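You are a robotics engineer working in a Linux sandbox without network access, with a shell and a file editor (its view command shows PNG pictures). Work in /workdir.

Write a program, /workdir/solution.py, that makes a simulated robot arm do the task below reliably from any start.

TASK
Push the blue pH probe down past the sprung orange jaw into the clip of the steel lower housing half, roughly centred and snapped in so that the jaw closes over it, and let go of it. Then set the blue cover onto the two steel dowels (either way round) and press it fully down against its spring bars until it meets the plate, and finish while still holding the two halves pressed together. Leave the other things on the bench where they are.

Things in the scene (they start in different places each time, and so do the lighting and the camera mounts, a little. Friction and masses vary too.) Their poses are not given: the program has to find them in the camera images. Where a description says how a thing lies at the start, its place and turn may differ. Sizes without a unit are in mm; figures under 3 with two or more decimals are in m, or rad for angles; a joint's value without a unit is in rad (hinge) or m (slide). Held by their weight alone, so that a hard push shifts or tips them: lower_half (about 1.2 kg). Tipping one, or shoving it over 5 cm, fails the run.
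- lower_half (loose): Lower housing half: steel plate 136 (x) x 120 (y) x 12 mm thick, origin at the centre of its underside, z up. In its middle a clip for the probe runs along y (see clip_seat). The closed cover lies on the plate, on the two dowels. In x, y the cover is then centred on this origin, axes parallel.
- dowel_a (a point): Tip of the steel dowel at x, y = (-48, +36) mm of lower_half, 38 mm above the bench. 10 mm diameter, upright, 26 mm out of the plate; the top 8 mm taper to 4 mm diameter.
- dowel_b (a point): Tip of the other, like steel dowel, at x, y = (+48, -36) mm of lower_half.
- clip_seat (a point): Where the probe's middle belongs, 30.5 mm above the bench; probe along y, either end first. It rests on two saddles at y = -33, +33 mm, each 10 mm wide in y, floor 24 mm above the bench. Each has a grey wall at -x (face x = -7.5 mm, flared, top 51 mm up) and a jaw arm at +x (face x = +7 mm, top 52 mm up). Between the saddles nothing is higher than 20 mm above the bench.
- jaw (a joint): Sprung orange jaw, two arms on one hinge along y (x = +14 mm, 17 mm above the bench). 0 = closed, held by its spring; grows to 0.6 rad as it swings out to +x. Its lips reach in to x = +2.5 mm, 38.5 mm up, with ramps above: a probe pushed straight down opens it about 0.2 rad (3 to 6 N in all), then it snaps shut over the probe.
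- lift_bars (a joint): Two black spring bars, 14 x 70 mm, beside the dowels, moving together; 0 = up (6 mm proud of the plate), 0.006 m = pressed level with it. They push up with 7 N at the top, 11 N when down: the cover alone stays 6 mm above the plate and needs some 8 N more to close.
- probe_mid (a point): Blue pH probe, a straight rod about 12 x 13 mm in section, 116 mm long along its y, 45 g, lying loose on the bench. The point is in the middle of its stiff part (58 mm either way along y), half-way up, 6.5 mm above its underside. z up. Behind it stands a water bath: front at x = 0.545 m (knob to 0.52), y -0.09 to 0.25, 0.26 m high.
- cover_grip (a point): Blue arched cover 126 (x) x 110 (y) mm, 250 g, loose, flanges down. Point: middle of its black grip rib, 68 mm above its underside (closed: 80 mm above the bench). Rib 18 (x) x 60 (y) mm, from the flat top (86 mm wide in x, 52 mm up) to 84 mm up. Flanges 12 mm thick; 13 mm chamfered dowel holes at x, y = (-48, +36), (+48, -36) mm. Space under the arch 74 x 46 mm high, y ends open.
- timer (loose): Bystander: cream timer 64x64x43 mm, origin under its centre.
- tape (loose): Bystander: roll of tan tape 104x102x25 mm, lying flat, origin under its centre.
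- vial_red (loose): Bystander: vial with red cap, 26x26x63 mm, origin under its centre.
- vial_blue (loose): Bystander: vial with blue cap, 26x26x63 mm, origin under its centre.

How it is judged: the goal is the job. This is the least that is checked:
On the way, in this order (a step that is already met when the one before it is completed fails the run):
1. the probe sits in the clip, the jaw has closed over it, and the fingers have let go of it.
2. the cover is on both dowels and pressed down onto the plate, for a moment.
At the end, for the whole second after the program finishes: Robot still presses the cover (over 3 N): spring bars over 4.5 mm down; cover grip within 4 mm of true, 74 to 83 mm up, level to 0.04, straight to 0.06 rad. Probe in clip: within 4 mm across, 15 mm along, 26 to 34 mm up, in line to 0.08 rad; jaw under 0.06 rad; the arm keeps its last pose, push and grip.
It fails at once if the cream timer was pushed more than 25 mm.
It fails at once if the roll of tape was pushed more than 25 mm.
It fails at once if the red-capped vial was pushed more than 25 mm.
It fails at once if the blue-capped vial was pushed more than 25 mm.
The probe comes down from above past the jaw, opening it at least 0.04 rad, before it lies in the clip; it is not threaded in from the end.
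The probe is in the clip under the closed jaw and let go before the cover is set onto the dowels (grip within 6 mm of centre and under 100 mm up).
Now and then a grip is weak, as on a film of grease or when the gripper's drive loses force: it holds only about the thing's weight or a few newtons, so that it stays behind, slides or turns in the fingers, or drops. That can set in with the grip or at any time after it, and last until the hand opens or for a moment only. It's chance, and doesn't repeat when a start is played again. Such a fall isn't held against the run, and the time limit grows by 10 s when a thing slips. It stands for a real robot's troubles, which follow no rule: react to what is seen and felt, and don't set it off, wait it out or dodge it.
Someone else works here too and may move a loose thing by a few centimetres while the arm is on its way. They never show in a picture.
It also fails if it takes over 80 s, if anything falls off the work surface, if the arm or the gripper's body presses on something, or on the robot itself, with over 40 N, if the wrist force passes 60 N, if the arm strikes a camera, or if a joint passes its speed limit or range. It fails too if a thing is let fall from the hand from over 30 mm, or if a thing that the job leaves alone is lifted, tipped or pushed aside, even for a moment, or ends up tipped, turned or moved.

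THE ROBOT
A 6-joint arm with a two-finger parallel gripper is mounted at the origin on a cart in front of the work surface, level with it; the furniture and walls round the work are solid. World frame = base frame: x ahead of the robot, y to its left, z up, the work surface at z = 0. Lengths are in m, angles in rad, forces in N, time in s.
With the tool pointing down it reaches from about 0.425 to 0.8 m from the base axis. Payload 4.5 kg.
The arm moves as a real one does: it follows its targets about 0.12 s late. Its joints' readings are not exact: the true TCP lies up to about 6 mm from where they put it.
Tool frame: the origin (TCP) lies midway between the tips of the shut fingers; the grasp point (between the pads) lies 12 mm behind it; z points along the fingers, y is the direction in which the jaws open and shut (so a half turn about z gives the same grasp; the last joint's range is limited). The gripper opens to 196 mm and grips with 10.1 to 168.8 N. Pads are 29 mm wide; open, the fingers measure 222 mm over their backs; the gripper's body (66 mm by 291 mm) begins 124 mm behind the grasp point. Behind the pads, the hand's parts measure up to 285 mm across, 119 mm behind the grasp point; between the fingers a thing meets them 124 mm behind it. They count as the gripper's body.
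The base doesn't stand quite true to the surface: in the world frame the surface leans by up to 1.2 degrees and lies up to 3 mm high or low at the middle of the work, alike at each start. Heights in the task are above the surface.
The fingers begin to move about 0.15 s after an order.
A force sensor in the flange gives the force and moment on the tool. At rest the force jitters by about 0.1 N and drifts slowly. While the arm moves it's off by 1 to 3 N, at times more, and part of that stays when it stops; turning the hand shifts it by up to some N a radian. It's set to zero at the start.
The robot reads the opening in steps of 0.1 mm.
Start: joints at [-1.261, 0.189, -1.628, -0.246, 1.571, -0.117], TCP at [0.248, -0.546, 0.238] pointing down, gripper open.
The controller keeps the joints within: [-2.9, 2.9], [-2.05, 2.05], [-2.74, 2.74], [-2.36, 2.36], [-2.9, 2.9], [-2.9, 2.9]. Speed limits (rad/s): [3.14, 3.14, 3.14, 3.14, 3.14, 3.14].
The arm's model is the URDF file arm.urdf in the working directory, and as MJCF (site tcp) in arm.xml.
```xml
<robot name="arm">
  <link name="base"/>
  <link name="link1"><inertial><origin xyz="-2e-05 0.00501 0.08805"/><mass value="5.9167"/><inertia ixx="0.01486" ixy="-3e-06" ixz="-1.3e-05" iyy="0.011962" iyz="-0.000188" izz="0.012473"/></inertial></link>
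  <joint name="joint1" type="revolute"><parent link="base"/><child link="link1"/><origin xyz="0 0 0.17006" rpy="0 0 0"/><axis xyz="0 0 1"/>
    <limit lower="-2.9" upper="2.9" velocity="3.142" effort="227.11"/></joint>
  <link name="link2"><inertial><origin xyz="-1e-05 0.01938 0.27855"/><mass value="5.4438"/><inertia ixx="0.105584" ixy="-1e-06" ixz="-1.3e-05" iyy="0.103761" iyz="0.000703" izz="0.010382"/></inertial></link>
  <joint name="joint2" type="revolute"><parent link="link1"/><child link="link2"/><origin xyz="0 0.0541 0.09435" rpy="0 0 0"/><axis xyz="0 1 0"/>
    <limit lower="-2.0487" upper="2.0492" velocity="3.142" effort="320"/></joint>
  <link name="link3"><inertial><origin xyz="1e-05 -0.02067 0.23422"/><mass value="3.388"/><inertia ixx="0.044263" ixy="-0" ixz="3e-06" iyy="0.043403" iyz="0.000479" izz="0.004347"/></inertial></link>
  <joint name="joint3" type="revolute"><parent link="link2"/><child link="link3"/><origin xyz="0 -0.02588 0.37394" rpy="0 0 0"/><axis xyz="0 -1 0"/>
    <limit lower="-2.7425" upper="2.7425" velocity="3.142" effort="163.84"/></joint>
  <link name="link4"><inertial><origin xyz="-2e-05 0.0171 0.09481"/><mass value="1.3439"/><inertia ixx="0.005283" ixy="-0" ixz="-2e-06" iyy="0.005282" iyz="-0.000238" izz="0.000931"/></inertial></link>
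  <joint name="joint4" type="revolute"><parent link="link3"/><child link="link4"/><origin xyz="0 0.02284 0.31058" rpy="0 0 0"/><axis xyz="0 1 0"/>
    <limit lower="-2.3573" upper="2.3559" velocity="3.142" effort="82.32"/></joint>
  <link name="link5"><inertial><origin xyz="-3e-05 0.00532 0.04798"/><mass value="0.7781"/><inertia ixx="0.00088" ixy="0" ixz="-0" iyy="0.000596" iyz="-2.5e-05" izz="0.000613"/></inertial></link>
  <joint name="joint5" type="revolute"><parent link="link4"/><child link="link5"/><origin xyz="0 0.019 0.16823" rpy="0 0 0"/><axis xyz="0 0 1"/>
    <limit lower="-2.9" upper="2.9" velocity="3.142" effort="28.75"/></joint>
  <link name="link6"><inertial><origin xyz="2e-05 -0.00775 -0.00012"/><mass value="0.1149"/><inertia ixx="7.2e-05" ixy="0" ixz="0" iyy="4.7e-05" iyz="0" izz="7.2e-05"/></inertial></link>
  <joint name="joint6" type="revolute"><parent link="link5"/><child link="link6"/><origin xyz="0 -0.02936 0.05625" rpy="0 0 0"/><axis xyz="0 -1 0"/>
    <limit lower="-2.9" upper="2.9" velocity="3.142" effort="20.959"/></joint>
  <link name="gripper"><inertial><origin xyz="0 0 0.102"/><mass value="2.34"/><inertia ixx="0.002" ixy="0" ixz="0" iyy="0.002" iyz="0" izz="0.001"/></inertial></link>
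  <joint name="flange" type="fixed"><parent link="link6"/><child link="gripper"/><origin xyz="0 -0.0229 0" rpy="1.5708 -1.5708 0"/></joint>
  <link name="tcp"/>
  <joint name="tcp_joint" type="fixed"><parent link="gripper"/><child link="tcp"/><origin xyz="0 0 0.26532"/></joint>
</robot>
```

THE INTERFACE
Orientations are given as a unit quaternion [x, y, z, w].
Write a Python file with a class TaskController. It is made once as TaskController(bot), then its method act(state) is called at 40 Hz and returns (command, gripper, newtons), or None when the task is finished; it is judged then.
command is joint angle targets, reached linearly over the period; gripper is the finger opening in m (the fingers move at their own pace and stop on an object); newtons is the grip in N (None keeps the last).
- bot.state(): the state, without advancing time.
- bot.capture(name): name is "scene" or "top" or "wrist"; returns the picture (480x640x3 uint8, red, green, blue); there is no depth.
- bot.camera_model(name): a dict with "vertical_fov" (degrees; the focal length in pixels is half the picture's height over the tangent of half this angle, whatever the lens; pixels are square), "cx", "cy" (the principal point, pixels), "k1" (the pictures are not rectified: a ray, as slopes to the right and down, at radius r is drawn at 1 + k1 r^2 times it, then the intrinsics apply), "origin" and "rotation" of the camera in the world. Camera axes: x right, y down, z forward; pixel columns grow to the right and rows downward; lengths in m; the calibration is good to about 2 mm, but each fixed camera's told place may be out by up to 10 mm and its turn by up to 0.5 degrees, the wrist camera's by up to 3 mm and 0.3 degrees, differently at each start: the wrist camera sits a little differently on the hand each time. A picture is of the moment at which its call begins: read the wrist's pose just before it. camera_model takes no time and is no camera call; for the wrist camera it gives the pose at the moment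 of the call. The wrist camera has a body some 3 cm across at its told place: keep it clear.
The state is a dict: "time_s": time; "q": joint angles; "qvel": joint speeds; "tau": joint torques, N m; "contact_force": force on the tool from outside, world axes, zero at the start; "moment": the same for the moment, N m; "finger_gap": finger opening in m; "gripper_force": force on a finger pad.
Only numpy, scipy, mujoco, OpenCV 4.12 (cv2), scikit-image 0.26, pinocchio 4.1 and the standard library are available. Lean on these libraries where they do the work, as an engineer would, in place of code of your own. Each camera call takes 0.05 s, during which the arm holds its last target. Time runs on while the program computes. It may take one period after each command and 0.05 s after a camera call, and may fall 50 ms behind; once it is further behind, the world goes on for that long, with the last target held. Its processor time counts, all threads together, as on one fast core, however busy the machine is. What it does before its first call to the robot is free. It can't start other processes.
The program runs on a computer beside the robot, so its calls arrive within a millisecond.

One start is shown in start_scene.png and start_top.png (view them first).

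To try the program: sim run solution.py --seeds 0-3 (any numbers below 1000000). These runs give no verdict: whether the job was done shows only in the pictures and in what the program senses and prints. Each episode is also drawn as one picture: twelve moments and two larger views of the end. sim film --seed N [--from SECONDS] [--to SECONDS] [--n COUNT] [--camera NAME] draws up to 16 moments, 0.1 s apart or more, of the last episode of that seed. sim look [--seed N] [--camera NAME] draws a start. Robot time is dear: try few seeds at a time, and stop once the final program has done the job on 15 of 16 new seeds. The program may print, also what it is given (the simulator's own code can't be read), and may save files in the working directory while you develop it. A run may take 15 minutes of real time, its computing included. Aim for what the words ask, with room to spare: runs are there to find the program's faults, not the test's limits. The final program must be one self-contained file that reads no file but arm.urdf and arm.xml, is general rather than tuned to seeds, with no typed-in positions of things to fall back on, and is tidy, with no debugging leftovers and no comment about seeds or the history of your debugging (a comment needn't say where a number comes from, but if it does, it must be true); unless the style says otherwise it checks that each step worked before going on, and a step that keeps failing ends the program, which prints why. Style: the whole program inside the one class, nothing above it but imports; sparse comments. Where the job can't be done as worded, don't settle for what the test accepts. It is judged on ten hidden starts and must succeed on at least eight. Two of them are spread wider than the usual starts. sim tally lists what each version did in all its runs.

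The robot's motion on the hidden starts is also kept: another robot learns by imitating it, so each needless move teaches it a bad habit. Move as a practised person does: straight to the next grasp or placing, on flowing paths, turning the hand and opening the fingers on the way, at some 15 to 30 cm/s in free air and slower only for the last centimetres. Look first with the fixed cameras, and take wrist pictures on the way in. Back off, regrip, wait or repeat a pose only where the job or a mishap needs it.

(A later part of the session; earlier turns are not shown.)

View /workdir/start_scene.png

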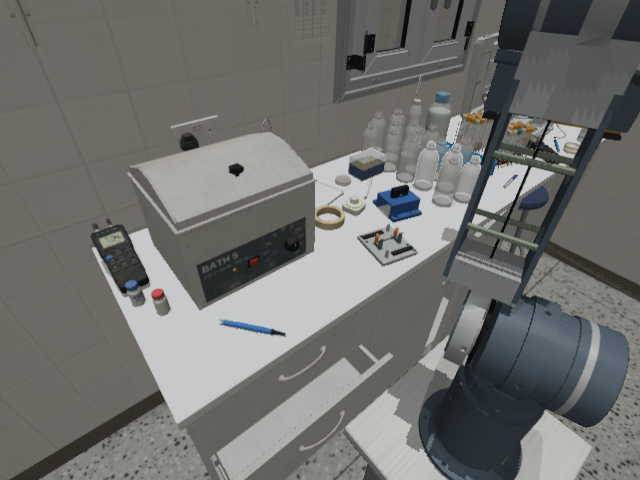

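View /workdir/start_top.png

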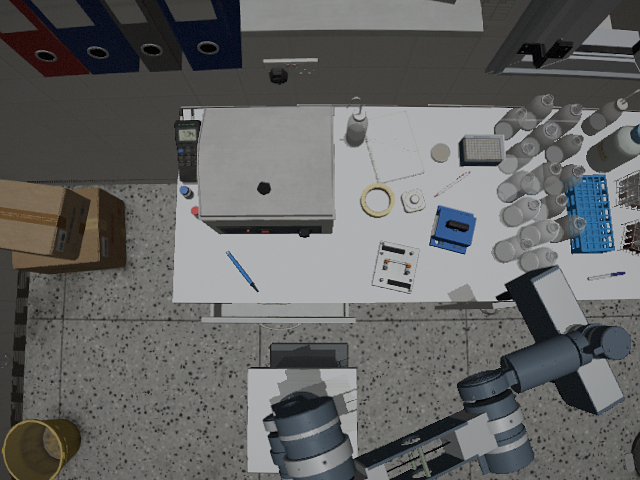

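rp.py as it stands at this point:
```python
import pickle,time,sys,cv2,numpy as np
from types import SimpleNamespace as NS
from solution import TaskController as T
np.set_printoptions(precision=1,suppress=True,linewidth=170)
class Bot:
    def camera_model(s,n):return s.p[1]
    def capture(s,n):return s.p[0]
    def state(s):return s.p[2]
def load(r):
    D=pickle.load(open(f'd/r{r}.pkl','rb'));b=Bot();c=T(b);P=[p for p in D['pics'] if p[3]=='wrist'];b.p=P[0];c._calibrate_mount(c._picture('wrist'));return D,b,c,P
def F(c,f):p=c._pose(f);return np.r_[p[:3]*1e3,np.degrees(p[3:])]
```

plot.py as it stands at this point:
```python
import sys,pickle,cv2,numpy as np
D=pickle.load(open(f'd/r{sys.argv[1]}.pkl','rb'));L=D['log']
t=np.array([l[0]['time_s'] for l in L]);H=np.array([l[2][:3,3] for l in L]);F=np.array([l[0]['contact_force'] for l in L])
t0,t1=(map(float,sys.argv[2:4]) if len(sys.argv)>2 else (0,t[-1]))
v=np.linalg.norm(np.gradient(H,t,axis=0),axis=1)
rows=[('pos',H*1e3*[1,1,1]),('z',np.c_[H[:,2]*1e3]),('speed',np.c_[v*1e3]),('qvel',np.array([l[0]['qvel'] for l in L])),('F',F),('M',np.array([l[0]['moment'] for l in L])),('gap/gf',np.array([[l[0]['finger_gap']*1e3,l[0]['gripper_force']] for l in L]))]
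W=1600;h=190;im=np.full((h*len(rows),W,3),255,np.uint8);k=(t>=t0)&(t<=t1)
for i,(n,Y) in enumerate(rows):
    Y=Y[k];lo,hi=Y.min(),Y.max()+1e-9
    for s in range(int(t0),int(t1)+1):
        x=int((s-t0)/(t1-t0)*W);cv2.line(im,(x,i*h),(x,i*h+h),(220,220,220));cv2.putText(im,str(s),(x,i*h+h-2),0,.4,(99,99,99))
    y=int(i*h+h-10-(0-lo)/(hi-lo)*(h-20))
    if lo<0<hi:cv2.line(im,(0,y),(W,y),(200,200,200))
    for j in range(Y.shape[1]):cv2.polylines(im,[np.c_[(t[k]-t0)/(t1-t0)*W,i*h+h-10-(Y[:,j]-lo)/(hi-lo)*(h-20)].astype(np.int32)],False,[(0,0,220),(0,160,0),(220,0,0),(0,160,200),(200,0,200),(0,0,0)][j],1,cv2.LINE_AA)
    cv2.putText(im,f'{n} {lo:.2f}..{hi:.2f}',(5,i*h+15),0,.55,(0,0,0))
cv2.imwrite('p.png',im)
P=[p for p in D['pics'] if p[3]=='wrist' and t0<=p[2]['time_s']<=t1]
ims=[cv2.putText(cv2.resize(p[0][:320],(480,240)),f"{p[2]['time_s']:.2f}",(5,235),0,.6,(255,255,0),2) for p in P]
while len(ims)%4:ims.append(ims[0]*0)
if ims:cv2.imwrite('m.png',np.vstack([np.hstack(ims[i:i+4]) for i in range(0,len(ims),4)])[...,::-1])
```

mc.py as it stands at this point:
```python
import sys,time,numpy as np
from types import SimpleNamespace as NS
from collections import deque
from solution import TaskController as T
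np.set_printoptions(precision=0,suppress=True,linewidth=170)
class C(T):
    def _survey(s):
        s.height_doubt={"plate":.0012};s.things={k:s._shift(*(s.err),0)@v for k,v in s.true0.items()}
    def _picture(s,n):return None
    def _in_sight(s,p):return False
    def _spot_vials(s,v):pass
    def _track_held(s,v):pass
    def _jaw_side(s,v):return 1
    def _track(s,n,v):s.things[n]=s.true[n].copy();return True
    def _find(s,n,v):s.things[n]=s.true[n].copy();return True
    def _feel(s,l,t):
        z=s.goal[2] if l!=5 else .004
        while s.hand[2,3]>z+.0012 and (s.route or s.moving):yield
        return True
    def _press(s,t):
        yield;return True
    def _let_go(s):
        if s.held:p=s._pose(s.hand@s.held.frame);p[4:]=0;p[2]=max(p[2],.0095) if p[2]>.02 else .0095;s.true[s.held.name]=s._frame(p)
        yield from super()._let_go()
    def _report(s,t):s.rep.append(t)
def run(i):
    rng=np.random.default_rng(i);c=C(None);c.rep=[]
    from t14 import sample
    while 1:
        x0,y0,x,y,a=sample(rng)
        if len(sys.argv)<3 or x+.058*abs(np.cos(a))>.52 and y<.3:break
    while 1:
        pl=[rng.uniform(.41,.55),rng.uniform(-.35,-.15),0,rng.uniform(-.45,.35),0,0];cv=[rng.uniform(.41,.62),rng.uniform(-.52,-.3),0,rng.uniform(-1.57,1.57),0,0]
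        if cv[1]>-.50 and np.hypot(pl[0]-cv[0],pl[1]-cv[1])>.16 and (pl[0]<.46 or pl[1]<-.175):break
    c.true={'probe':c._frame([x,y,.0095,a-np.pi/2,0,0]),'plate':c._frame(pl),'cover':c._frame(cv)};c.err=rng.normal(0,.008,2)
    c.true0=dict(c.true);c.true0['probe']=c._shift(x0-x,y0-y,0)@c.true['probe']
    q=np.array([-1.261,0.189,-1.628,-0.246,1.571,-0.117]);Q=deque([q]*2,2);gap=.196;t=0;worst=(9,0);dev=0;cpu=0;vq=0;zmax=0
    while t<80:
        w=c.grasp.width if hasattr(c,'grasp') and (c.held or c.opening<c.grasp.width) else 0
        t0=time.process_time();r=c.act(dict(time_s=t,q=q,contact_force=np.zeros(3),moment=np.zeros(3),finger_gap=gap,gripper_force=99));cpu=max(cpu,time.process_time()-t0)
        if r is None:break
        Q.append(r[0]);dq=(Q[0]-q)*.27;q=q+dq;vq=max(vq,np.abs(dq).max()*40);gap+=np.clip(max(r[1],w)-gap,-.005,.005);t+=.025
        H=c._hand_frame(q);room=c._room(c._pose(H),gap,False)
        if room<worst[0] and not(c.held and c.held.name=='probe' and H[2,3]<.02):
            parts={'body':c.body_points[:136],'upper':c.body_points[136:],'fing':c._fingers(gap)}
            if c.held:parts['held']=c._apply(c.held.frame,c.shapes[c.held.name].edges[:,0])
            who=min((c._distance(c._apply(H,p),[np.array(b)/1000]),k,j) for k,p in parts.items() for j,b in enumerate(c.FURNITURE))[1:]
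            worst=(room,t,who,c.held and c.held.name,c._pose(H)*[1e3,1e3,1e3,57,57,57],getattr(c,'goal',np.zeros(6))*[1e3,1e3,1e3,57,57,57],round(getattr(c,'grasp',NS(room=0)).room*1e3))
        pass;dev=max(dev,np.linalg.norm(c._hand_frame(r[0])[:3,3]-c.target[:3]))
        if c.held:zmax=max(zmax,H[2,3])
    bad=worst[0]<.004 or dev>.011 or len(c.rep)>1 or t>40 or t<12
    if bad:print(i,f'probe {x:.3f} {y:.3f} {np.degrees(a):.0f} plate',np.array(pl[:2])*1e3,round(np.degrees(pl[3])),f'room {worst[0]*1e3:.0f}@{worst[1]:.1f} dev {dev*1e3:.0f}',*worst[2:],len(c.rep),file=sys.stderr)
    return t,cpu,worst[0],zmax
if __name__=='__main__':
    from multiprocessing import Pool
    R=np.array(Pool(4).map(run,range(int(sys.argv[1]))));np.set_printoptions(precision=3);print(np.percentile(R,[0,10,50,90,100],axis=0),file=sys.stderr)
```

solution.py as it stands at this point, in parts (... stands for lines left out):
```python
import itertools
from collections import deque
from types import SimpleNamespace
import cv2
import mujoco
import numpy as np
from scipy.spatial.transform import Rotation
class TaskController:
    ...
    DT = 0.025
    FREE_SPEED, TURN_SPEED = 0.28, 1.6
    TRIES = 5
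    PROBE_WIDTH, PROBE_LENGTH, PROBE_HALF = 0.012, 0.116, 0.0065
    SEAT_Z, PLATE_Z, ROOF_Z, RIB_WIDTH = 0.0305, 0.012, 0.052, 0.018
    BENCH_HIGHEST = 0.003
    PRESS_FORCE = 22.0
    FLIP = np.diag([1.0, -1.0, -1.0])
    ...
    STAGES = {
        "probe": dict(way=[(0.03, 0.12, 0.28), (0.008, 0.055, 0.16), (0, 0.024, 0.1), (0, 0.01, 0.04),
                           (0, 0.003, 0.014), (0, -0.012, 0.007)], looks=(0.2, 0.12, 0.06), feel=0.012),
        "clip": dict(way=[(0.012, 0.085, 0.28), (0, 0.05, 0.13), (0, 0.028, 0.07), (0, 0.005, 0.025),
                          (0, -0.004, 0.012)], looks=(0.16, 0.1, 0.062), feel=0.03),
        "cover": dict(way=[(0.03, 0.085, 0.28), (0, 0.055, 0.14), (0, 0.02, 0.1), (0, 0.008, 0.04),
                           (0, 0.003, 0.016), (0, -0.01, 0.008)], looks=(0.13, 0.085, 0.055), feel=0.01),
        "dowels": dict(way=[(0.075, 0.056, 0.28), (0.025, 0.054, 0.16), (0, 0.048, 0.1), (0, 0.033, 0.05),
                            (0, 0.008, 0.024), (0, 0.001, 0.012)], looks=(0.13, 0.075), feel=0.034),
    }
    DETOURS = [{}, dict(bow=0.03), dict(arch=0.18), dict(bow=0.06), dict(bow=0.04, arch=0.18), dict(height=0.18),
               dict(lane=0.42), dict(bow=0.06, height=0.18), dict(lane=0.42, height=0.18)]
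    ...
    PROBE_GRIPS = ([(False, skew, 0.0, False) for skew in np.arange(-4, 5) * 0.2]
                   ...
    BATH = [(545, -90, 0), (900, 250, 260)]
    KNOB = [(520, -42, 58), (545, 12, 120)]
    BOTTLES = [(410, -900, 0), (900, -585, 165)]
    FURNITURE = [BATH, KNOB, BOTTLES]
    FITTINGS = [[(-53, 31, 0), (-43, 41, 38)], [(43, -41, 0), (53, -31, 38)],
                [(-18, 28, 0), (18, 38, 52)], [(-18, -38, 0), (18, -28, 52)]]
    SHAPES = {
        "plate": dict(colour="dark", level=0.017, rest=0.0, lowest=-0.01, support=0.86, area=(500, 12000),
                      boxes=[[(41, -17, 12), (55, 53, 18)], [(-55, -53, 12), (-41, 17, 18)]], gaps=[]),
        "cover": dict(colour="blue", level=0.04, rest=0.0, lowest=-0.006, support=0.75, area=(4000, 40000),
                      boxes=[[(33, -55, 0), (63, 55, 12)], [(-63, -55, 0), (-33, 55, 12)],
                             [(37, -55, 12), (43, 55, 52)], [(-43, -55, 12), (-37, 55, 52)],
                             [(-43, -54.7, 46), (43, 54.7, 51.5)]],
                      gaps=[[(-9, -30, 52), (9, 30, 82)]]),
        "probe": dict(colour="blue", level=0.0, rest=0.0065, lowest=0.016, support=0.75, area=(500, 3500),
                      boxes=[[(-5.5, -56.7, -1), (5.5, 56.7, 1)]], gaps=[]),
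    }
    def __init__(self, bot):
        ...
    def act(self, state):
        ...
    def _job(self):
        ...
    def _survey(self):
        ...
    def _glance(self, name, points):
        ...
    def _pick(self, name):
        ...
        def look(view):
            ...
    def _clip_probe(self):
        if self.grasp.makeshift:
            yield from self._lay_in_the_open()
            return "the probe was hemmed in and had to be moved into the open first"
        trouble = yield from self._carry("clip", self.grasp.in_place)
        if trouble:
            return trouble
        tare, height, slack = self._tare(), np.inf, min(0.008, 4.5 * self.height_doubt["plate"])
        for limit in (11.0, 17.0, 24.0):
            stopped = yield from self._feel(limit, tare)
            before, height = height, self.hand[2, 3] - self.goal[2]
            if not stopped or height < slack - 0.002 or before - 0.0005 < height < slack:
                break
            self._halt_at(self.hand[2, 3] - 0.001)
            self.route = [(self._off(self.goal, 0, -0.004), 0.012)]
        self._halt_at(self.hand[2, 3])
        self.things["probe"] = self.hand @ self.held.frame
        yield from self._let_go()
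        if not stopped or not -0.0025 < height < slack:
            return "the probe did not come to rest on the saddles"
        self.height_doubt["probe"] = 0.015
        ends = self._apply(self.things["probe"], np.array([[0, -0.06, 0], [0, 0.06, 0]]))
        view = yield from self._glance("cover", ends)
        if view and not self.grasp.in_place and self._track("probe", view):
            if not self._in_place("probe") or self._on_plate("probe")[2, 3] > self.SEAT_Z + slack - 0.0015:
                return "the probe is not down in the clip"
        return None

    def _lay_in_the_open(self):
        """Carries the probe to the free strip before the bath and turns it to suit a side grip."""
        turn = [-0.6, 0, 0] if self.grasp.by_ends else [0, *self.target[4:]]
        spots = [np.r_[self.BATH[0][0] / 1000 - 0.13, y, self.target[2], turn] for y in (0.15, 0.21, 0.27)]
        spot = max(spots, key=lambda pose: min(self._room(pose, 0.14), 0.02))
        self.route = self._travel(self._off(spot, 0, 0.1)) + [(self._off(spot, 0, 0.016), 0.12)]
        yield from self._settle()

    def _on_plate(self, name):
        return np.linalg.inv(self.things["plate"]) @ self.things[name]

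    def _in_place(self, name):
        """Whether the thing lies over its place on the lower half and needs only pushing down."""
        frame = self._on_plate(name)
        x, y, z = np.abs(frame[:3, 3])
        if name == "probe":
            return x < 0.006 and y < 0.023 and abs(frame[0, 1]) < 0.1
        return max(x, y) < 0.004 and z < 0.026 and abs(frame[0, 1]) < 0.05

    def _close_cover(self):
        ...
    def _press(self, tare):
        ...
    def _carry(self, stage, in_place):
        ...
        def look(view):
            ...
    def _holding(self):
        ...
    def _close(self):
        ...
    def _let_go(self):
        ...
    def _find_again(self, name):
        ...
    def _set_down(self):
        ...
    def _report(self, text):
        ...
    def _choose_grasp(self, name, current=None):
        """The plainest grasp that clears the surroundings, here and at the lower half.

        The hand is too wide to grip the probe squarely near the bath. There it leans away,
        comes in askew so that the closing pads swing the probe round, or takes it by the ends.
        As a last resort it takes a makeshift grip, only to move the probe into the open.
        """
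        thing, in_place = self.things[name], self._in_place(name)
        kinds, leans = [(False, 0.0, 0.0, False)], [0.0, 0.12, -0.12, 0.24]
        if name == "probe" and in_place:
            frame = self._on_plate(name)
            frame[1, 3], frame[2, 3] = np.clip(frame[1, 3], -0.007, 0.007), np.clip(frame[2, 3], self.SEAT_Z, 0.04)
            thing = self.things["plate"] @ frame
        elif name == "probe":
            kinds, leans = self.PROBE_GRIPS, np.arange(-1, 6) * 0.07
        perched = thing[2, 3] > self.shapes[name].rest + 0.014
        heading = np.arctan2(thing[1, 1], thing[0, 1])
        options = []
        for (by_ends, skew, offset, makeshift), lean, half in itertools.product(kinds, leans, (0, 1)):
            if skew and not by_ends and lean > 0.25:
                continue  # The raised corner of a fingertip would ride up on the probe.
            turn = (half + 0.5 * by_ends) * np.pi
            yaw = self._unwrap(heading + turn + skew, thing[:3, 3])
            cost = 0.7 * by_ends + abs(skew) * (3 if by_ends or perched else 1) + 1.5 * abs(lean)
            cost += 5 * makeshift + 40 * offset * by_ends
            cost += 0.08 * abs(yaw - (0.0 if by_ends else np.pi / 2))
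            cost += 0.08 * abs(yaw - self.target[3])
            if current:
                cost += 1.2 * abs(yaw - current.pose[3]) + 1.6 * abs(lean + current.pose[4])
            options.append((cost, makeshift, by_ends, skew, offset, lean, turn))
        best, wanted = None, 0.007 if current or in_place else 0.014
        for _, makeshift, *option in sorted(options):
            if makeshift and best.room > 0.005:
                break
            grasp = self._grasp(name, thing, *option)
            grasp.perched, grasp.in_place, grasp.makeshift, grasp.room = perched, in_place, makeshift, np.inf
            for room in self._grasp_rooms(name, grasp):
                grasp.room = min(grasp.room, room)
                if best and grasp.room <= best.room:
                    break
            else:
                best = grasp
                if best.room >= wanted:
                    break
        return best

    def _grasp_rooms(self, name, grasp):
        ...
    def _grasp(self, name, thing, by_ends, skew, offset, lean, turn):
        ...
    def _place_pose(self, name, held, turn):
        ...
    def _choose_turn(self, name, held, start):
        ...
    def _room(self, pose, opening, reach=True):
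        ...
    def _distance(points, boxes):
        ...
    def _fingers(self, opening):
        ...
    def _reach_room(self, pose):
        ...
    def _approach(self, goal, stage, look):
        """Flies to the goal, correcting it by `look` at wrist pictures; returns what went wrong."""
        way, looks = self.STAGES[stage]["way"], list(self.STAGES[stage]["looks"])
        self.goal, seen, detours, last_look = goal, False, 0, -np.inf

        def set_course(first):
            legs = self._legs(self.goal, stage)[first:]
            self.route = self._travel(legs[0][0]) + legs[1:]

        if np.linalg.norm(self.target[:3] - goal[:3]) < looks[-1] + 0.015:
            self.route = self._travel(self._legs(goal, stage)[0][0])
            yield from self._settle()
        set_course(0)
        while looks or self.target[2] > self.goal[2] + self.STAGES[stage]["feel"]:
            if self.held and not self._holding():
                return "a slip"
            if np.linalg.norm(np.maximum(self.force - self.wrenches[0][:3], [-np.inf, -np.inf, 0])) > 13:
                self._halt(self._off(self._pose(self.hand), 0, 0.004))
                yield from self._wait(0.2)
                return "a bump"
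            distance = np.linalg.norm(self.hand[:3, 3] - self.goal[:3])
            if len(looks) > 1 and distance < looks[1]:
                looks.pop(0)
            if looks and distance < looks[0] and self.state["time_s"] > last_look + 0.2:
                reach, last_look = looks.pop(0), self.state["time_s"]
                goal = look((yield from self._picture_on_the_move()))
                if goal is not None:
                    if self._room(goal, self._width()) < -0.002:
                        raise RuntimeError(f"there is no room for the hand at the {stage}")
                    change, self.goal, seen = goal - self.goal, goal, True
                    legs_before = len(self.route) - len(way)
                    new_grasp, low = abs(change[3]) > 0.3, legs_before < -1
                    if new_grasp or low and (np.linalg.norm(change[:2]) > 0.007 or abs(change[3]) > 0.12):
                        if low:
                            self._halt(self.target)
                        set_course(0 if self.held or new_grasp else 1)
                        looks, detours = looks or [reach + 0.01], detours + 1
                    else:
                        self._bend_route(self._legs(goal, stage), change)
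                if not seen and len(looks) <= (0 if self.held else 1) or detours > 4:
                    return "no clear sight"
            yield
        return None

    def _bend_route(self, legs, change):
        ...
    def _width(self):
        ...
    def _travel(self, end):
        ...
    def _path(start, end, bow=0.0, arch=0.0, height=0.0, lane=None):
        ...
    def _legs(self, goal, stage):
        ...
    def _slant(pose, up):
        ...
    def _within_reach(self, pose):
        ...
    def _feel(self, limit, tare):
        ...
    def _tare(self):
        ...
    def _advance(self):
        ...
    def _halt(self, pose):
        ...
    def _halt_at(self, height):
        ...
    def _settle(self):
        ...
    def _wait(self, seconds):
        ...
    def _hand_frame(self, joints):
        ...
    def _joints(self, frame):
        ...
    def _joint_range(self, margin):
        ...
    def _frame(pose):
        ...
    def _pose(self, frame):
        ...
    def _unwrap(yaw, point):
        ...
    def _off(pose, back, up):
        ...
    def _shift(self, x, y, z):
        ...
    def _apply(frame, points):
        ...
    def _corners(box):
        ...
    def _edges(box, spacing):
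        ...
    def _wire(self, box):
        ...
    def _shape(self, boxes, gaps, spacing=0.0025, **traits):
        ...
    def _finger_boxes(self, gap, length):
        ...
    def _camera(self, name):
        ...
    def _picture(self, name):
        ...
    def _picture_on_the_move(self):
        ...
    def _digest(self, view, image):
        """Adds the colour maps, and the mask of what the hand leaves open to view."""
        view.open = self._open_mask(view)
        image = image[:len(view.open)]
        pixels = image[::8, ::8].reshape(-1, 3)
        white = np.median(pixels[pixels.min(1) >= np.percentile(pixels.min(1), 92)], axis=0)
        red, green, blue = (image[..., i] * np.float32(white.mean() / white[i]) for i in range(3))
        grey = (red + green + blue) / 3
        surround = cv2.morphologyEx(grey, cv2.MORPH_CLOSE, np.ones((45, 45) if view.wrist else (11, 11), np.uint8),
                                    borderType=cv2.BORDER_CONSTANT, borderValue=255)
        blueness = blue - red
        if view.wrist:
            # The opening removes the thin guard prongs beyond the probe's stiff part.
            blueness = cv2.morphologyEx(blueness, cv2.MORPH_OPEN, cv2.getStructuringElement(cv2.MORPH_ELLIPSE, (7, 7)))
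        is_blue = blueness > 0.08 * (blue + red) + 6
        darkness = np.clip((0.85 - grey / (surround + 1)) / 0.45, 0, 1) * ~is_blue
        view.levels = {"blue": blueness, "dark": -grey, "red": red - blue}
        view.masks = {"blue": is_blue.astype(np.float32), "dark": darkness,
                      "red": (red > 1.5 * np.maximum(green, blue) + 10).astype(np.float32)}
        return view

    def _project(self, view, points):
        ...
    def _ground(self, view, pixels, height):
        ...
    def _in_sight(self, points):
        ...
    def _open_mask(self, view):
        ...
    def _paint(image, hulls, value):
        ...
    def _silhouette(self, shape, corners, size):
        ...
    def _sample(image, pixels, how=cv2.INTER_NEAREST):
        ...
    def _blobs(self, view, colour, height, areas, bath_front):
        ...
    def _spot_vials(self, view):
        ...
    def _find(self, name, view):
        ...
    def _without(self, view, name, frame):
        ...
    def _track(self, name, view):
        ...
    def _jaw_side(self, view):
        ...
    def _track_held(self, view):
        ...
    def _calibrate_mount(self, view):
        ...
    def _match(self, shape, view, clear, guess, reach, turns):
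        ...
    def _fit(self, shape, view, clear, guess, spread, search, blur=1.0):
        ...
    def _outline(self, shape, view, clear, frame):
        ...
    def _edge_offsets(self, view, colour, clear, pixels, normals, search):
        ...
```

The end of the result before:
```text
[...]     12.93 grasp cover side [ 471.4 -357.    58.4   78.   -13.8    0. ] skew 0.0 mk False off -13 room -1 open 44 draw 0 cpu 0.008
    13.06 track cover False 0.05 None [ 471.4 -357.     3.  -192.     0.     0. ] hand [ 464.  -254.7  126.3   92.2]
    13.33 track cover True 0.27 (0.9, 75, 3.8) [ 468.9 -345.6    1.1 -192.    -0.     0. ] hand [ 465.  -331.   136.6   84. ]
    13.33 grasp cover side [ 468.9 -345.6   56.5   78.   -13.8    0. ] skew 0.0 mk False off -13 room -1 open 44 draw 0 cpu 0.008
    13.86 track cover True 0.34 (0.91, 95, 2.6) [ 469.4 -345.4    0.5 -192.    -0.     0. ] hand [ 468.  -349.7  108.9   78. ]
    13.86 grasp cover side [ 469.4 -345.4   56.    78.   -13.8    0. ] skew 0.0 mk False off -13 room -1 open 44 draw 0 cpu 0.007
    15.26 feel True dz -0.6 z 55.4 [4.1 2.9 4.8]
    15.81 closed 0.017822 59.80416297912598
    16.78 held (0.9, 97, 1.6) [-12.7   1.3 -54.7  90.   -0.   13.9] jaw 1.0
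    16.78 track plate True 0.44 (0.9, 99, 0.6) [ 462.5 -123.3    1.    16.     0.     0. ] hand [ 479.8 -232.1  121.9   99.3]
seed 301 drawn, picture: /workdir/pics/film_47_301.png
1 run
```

```bash
cd /workdir && cat > t16.py <<'EOF'
from rp import *
D,b,c,P=load(int(sys.argv[1]));out=[]
for p in [P[int(i)] for i in sys.argv[2:]]:
    b.p=p;v=c._picture('wrist');im=cv2.resize(p[0][:300,120:520],None,fx=1.5,fy=1.5)
    held=p[5];c.held=held and NS(name=held[0],frame=held[1])
    for n,f in p[4].items():
        if held and held[0]==n:f=v.hand@held[1]
        cl=c._without(v,held[0],v.hand@held[1]) if held and held[0]!=n else v.open
        pts,nr,px=c._outline(c.shapes[n],v,cl,f) if True else 0
        for q in px:cv2.circle(im,tuple(np.round((q-[120,0])*1.5).astype(int)),1,(255,0,0),-1)
    cv2.putText(im,f"{p[2]['time_s']:.2f}",(5,20),0,.6,(0,160,0),2);out.append(im)
cv2.imwrite('p.png',np.vstack([np.hstack(out[i:i+3]) for i in range(0,len(out),3)])[...,::-1])
EOF
python t16.py 20 3 4 6 7 8 12
```

View /workdir/p.png

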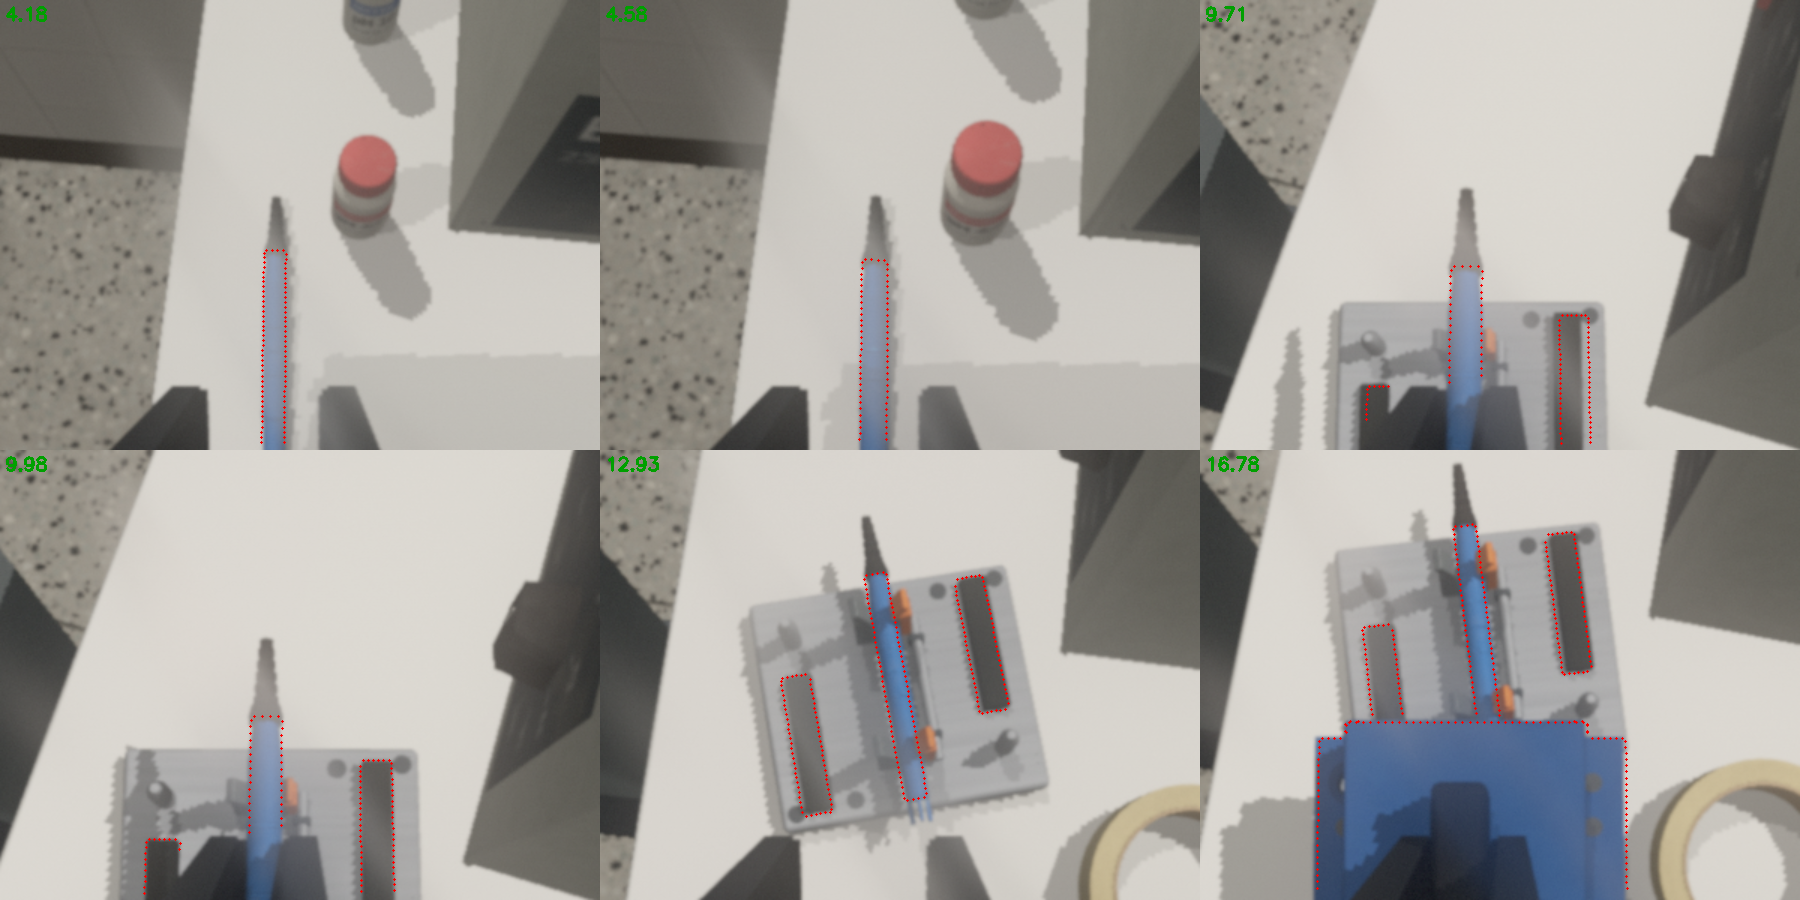

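```bash
cd /workdir && cat > t17.py <<'EOF'
from rp import *
tot={}
for r in range(3,21):
    D,b,c,P=load(r)
    of=c._fit;lg=[]
    def fit(*a):
        f=of(*a);lg.append(f.support if f else 0);return f
    c._fit=fit
    for p in P[1:]:
        t=p[2]['time_s'];b.p=p;v=c._picture('wrist');c.things={k:x.copy() for k,x in p[4].items()};c.held=p[5] and NS(name=p[5][0],frame=p[5][1].copy())
        for e in [e for e in D['ev'] if abs(float(e.split()[0])-t)<.03 and e.split()[1]=='track']:
            n=e.split()[2];c.height_doubt[n]=(.0005 if t<9 else .015) if n=='probe' else .008 if t<5 or n!='plate' else .002;lg.clear();ok=c._track(n,v)
            tot[r,round(t,2),n]=(ok,round(max(lg),2),F(c,c.things[n])[:4])
    b.p=D['pics'][0];v=c._picture('top');c.things={}
    for n in c.shapes:ok=c._find(n,v);tot[r,0,n]=(ok,0,F(c,c.things[n])[:4])
    c.vials={};c._spot_vials(v);tot[r,0,'vials']=(len(c.vials),0,np.r_[c.vials.get('blue',[0,0]),0,0]*1e3)
pickle.dump(tot,open(sys.argv[1],'wb'))
EOF
export OMP_NUM_THREADS=1; python t17.py d/a.pk
cat > e11.py <<'EOF'
exec(open('ed.py').read())
R("blueness > 0.08 * (blue + red) + 6","blueness > 0.045 * (blue + red) + 9")
R("kinds, leans = [(False, 0.0, 0.0, False)], [0.0, 0.12, -0.12, 0.24]","kinds, leans = [(False, 0.0, 0.0, False)], np.arange(-3, 6 if name == \"cover\" else 4) * 0.12")
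R('''        self.goal, seen, detours, last_look = goal, False, 0, -np.inf
''','''        self.goal, detours, last_look = goal, 0, -np.inf
        seen = stage == "dowels"  # The lower half has been seen close up by then.
''')
M('_lay_in_the_open','''
    def _lay_in_the_open(self):
        """Carries the probe to a spot before the bath where a proper grip will be possible."""
        lean = (0, 0) if self.grasp.by_ends else self.target[4:]
        yaws = (-0.6, 0.6, 0.0) if self.grasp.by_ends else (0.0, -0.5, -1.0)
        for yaw, y in itertools.product(yaws, (0.21, 0.15, 0.27)):
            spot = np.r_[self.BATH[0][0] / 1000 - 0.13, y, self.target[2], yaw, lean]
            self.things["probe"] = self._frame(self._pose(self._frame(spot) @ self.held.frame) * [1, 1, 1, 1, 0, 0])
            if self._room(spot, 0.14) > 0.012 and not self._choose_grasp("probe").makeshift:
                break
        else:
            raise RuntimeError("there is no spot from which the probe can be brought into the clip")
        self.route = self._travel(self._off(spot, 0, 0.1)) + [(self._off(spot, 0, 0.016), 0.12)]
        yield from self._settle()
''')
W()
m=open('mc.py').read()
m=m.replace("rng.uniform(-.35,-.15),0,rng.uniform(-.45,.35)","rng.uniform(-.34,-.09) if len(sys.argv)<3 or sys.argv[2]!='plate' else rng.uniform(-.18,-.08),0,rng.uniform(-.45,.45)")
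m=m.replace("(pl[0]<.46 or pl[1]<-.175)","not any(px>.535 and py>-.1 for px,py,_ in c._apply(c._frame(pl),c._wire([(-68,-60,0),(68,60,1)])))")
m=m.replace("if len(sys.argv)<3 or x+","if len(sys.argv)<3 or sys.argv[2]!='hard' or x+")
m=m.replace("if cv[1]>-.50 and","if cv[1]>-.50 and np.hypot(pl[0]-x,pl[1]-y)>.16 and")
open('mc.py','w').write(m)
EOF
python e11.py; python t17.py d/b.pk; python - <<'EOF'
import pickle,numpy as np
np.set_printoptions(precision=1,suppress=True)
a,b=(pickle.load(open(f'd/{x}.pk','rb')) for x in 'ab')
for k in a:
    if a[k][0]!=b[k][0] or abs(a[k][1]-b[k][1])>.06 or np.abs(a[k][2]-b[k][2]).max()>1.2:print(k,a[k],b[k])
print(len(a))
EOF
python mc.py 400 plate 2>&1 >d/mc.out| awk '!/fing., 1|held., 1|held., 0/' | cut -c1-200; sort d/mc.out | uniq -c
```

```text
(3, 0, 'cover') (True, 0, array([ 468.8, -441.2,    3. ,   54. ])) (True, 0, array([ 467.5, -441.6,    3. ,   54. ]))
(3, 0, 'probe') (True, 0, array([ 465.9,   16.3,    9.5, -186. ])) (True, 0, array([466.1,  21.3,   9.5, 174. ]))
(6, 3.58, 'probe') (True, np.float64(0.9), array([557.7, 325.7,   9.5,  45.8])) (True, np.float64(0.9), array([553.3, 329.9,   9.5,  45.8]))
(9, 0, 'probe') (True, 0, array([429.5, 211.8,   9.5,   0. ])) (True, 0, array([429.6, 213.5,   9.5,   0. ]))
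(12, 17.43, 'cover') (True, np.float64(0.99), array([ 546. , -453.1,   -0.6,    6. ])) (True, np.float64(0.98), array([ 546.1, -452.8,   -2.3,    6. ]))
(15, 11.78, 'probe') (True, np.float64(0.76), array([ 441.2, -287. ,   29.3, -199.7])) (True, np.float64(0.76), array([ 443.3, -285.2,   41.2, -199.7]))
(15, 11.96, 'cover') (True, np.float64(0.95), array([ 441.9, -469.8,    3. ,   90.4])) (False, np.float64(0.7), array([ 436.2, -469.6,    3. ,   90. ]))
(15, 0, 'cover') (True, 0, array([ 436.2, -469.6,    3. ,   90. ])) (True, 0, array([ 438.1, -471.1,    3. ,   90. ]))
(15, 0, 'probe') (True, 0, array([460.7, 236.2,   9.5,  54. ])) (True, 0, array([462. , 235.4,   9.5,  54. ]))
(16, 10.06, 'cover') (False, np.float64(0.66), array([ 441.5, -452.8,    3. ,   48. ])) (False, np.float64(0.59), array([ 441.5, -452.8,    3. ,   48. ]))
(19, 0, 'cover') (True, 0, array([ 434.7, -474.7,    3. ,   96. ])) (True, 0, array([ 436.5, -474.6,    3. ,  102. ]))
(19, 0, 'probe') (True, 0, array([488.9, 100.4,   9.5,  36. ])) (True, 0, array([487.7, 101.3,   9.5,  36. ]))
(20, 4.18, 'probe') (False, np.float64(0.65), array([472.8, 325.8,   9.5,  94.1])) (True, np.float64(0.89), array([470.3, 325.5,   9.5,  94.3]))
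(20, 4.58, 'probe') (False, np.float64(0.52), array([472.8, 325.8,   9.5,  94.1])) (True, np.float64(0.78), array([470.5, 325.5,   9.5,  94.2]))
385
77 probe 0.440 0.092 -20 plate [ 423. -143.] 15 room 1@8.7 dev 7 ('body', 0) None [ 423. -143.   28.  104.   -8.    0.] [ 423. -143.   27.  104.   -8.    0.] 22 0
53 probe 0.392 0.232 -30 plate [ 425. -113.] 16 room 3@10.9 dev 3 ('body', 0) None [ 506. -237.  134.  -27.  -20.   -1.] [ 555. -300.   59.  -41.  -27.   -0.] 8 0
4 probe 0.402 0.193 -22 plate [434. -93.] 2 room 38@6.8 dev 3 ('body', 0) probe [429. -48. 169.  67. -12.   0.] [ 439. -105.   28.   92.  -12.    0.] 10 0
9 probe 0.507 0.231 75 plate [ 545. -167.] -14 room -5@10.0 dev 0 ('fing', 0) None [ 540. -166.   30.  -14.  -27.    0.] [ 540. -166.   29.  -14.  -27.    0.] 9 0
57 probe 0.505 0.163 61 plate [ 420. -103.] 25 room -1@34.3 dev 4 ('body', 0) cover [ 420. -103.   98.  -65.  -21.    0.] [ 420. -103.   70.  -65.  -21.    0.] 5 2
59 probe 0.488 0.285 -69 plate [411. -83.] -20 room 9@16.1 dev 11 ('body', 0) cover [411. -83.  92.  69.   0.   0.] [411. -83.  65.  69.   0.   0.] 15 0
88 probe 0.421 0.226 34 plate [ 503. -168.] -17 room 2@9.4 dev 0 ('upper', 0) None [ 503. -168.   26.   73.   -0.    0.] [ 503. -168.   25.   73.    0.    0.] 15 0
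39 probe 0.472 0.143 -66 plate [ 431. -157.] 23 room 18@5.1 dev 3 ('body', 0) None [472. 143.   7. -20.  -8.   0.] [472. 143.   5. -20.  -8.   0.] 15 0
40 probe 0.525 0.209 80 plate [ 499. -176.] -23 room 0@9.6 dev 0 ('body', 0) None [ 500. -176.   59.  -23.  -20.    0.] [ 499. -176.   30.  -23.  -20.    0.] 8 0
65 probe 0.417 0.167 -23 plate [462. -94.] 7 room 39@7.4 dev 3 ('body', 0) probe [453. -48. 171.  68. -16.   0.] [ 467. -106.   29.   96.  -16.    0.] 9 0
17 probe 0.443 0.028 -21 plate [ 438. -144.] 19 room 3@8.9 dev 4 ('body', 0) None [ 439. -144.   29.  108.  -12.    0.] [ 439. -144.   28.  108.  -12.    0.] 11 0
105 probe 0.486 0.327 -73 plate [ 466. -159.] 20 room 29@6.7 dev 3 ('body', 0) probe [459. 260. 153. -49.  -4.   0.] [ 474. -178.   26.  109.   -4.   -0.] 22 0
151 probe 0.464 0.106 38 plate [415. -85.] 5 room -1@26.8 dev 6 ('body', 0) cover [415. -85.  71.  94. -21.   0.] [415. -85.  70.  94. -21.  -0.] 3 1
131 probe 0.412 0.009 87 plate [ 460. -154.] -25 room 2@8.1 dev 2 ('body', 0) None [ 465. -166.  126.  -25.   -6.   -0.] [ 461. -155.   25.  -24.   -7.    0.] 22 0
110 probe 0.489 0.081 68 plate [ 450. -108.] 23 room 4@17.5 dev 8 ('body', 0) cover [ 450. -108.   74.  113.  -34.    0.] [ 450. -108.   73.  113.  -34.    0.] 10 0
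182 probe 0.407 0.121 -4 plate [ 411. -116.] 9 room -2@9.3 dev 6 ('body', 0) None [ 412. -116.   29.   99.  -12.    0.] [ 412. -116.   28.   99.  -12.    0.] 13 0
183 probe 0.532 0.265 34 plate [ 439. -114.] -3 room 3@10.7 dev 0 ('upper', 0) probe [ 440. -114.   31. -182.  -13.    0.] [ 440. -114.   30. -182.  -13.    0.] 13 0
139 probe 0.482 0.200 -64 plate [429. -81.] -17 room 8@13.8 dev 11 ('body', 0) cover [ 430.  -90.  116. -103.    7.    0.] [ 429.  -81.   66. -106.    7.    0.] 16 0
113 probe 0.499 0.146 90 plate [436. -82.] 13 room 4@17.1 dev 0 ('body', 0) cover [436. -82.  74. 103. -34.   0.] [436. -82.  73. 103. -34.   0.] 10 0
142 probe 0.433 0.044 -27 plate [ 441. -118.] 12 room 17@4.7 dev 2 ('body', 0) None [433.  45.   9. -38. -12.   0.] [433.  44.   6. -38. -12.   0.] 9 0
193 probe 0.450 0.063 37 plate [ 430. -123.] -6 room 11@14.9 dev 11 ('body', 0) cover [ 430. -123.   66.   84.   -0.    0.] [ 430. -123.   65.   84.    0.    0.] 17 0
121 probe 0.485 0.084 58 plate [ 420. -151.] 7 room 11@15.6 dev 11 ('body', 0) cover [ 420. -151.   66.   96.    0.    0.] [ 420. -151.   65.   96.    0.    0.] 17 0
167 probe 0.385 0.229 13 plate [462. -99.] 22 room -1@16.1 dev 11 ('body', 0) cover [ 462. -100.   74.  111.  -34.    0.] [ 462. -100.   73.  111.  -34.    0.] 5 0
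227 probe 0.446 0.178 -59 plate [418. -83.] -19 room 16@11.9 dev 11 ('body', 2) None [ 448. -437.   55.  -17.    7.    0.] [ 448. -437.   54.  -17.    7.    0.] 15 0
252 probe 0.474 0.163 55 plate [423. -80.] 23 room -7@16.9 dev 9 ('body', 0) cover [431. -80.  77. -67. -28.   1.] [423. -80.  71. -67. -27.   0.] 5 0
208 probe 0.472 0.304 52 plate [445. -86.] 12 room -1@12.9 dev 19 ('body', 2) None [ 576. -474.   69. -162.  -34.    0.] [ 576. -474.   60. -162.  -34.    0.] -1 0
234 probe 0.435 0.156 47 plate [ 435. -135.] 8 room 1@9.2 dev 2 ('body', 0) None [ 435. -135.   27.   97.   -4.    0.] [ 435. -135.   26.   97.   -4.   -0.] 16 0
299 probe 0.497 0.114 -85 plate [ 546. -172.] 4 room 1@9.1 dev 1 ('fing', 0) None [ 546. -172.   31.    4.  -27.    0.] [ 546. -172.   30.    4.  -27.    0.] 8 0
378 probe 0.484 0.009 -64 plate [ 546. -168.] 7 room -4@8.2 dev 0 ('fing', 0) None [ 547. -168.   29.    7.  -19.    0.] [ 547. -168.   28.    7.  -19.    0.] 7 0
331 probe 0.411 0.111 -44 plate [ 446. -157.] 18 room -1@8.8 dev 7 ('body', 0) None [ 447. -157.   27.  108.   -4.    0.] [ 447. -157.   26.  108.   -4.    0.] 20 0
387 probe 0.443 0.110 -8 plate [ 447. -115.] 21 room 13@21.6 dev 10 ('fing', 0) None [457. 271.  10. -85. -20.   0.] [457. 270.   8. -85. -20.   0.] 13 2
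318 probe 0.406 0.139 12 plate [ 542. -173.] -17 room -0@8.9 dev 0 ('body', 0) None [ 543. -173.   26.   72.   -0.    0.] [ 543. -173.   25.   72.    0.    0.] 18 0
370 probe 0.477 -0.012 -88 plate [ 520. -170.] -12 room 3@7.7 dev 0 ('fing', 0) None [ 516. -169.   28.  -12.  -19.    0.] [ 516. -169.   27.  -12.  -19.    0.] 9 0
323 probe 0.432 0.272 85 plate [ 427. -109.] 5 room 0@10.0 dev 8 ('body', 0) None [ 428. -109.   29.   95.  -12.    0.] [ 428. -109.   28.   95.  -12.    0.] 18 0
373 probe 0.402 0.235 28 plate [ 423. -110.] 8 room 26@5.2 dev 0 ('body', 0) None [401. 235.   9.  51. -12.   0.] [402. 235.   6.  51. -12.  -0.] 19 0
324 probe 0.440 0.168 11 plate [ 415. -100.] 25 room -1@24.7 dev 6 ('body', 0) cover [ 413. -117.  146.   98.   20.   -0.] [ 415. -100.   70.  114.   21.    0.] 6 1
[[ 5.85   0.005 -0.007  0.103]
 [14.975  0.009  0.004  0.12 ]
 [16.5    0.027  0.012  0.179]
 [18.783  0.061  0.021  0.18 ]
 [35.875  0.253  0.039  0.181]]
    386 Probe clipped in, cover pressed down.
      6 Stopped: there is no room for the hand at the clip
      1 Stopped: there is no room for the hand at the cover
      7 Stopped: there is no room for the hand at the dowels
```

```bash
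cd /workdir && export OMP_NUM_THREADS=1; sed -i 's/blueness > 0.045 \* (blue + red) + 9/blueness > 0.06 * (blue + red) + 8/' solution.py; python t17.py d/b.pk; python - <<'EOF'
import pickle,numpy as np
np.set_printoptions(precision=1,suppress=True)
a,b=(pickle.load(open(f'd/{x}.pk','rb')) for x in 'ab')
for k in a:
    if k[1] and (a[k][0]!=b[k][0] or abs(a[k][1]-b[k][1])>.06 or np.abs(a[k][2]-b[k][2]).max()>1.2):print(k,a[k],b[k])
EOF
python - <<'EOF'
from rp import *
D,b,c,P=load(15)
p=[p for p in P if abs(p[2]['time_s']-11.78)<.03][0];b.p=p;v=c._picture('wrist')
m=(v.masks['blue']*255).astype(np.uint8);cv2.imwrite('p.png',cv2.resize(np.hstack([p[0][:len(m)][...,::-1],np.dstack([m]*3)]),None,fx=1.3,fy=1.3))
EOF
time sim look --seed 1000 --camera top
```

View /workdir/p.png

```text
(10, 21.88, 'cover') (False, np.float64(0.15), array([ 512.7, -352.4,    3. , -198. ])) (False, np.float64(0.22), array([ 512.7, -352.4,    3. , -198. ]))
(15, 11.96, 'cover') (True, np.float64(0.95), array([ 441.9, -469.8,    3. ,   90.4])) (True, np.float64(0.81), array([ 442.1, -469.9,    3. ,   90.7]))
(16, 10.06, 'cover') (False, np.float64(0.66), array([ 441.5, -452.8,    3. ,   48. ])) (False, np.float64(0.58), array([ 441.5, -452.8,    3. ,   48. ]))
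(20, 4.58, 'probe') (False, np.float64(0.52), array([472.8, 325.8,   9.5,  94.1])) (False, np.float64(0.59), array([472.8, 325.8,   9.5,  94.1]))
picture: /workdir/pics/look_54.png

real	0m2.753s
user	0m0.031s
sys	0m0.004s
```

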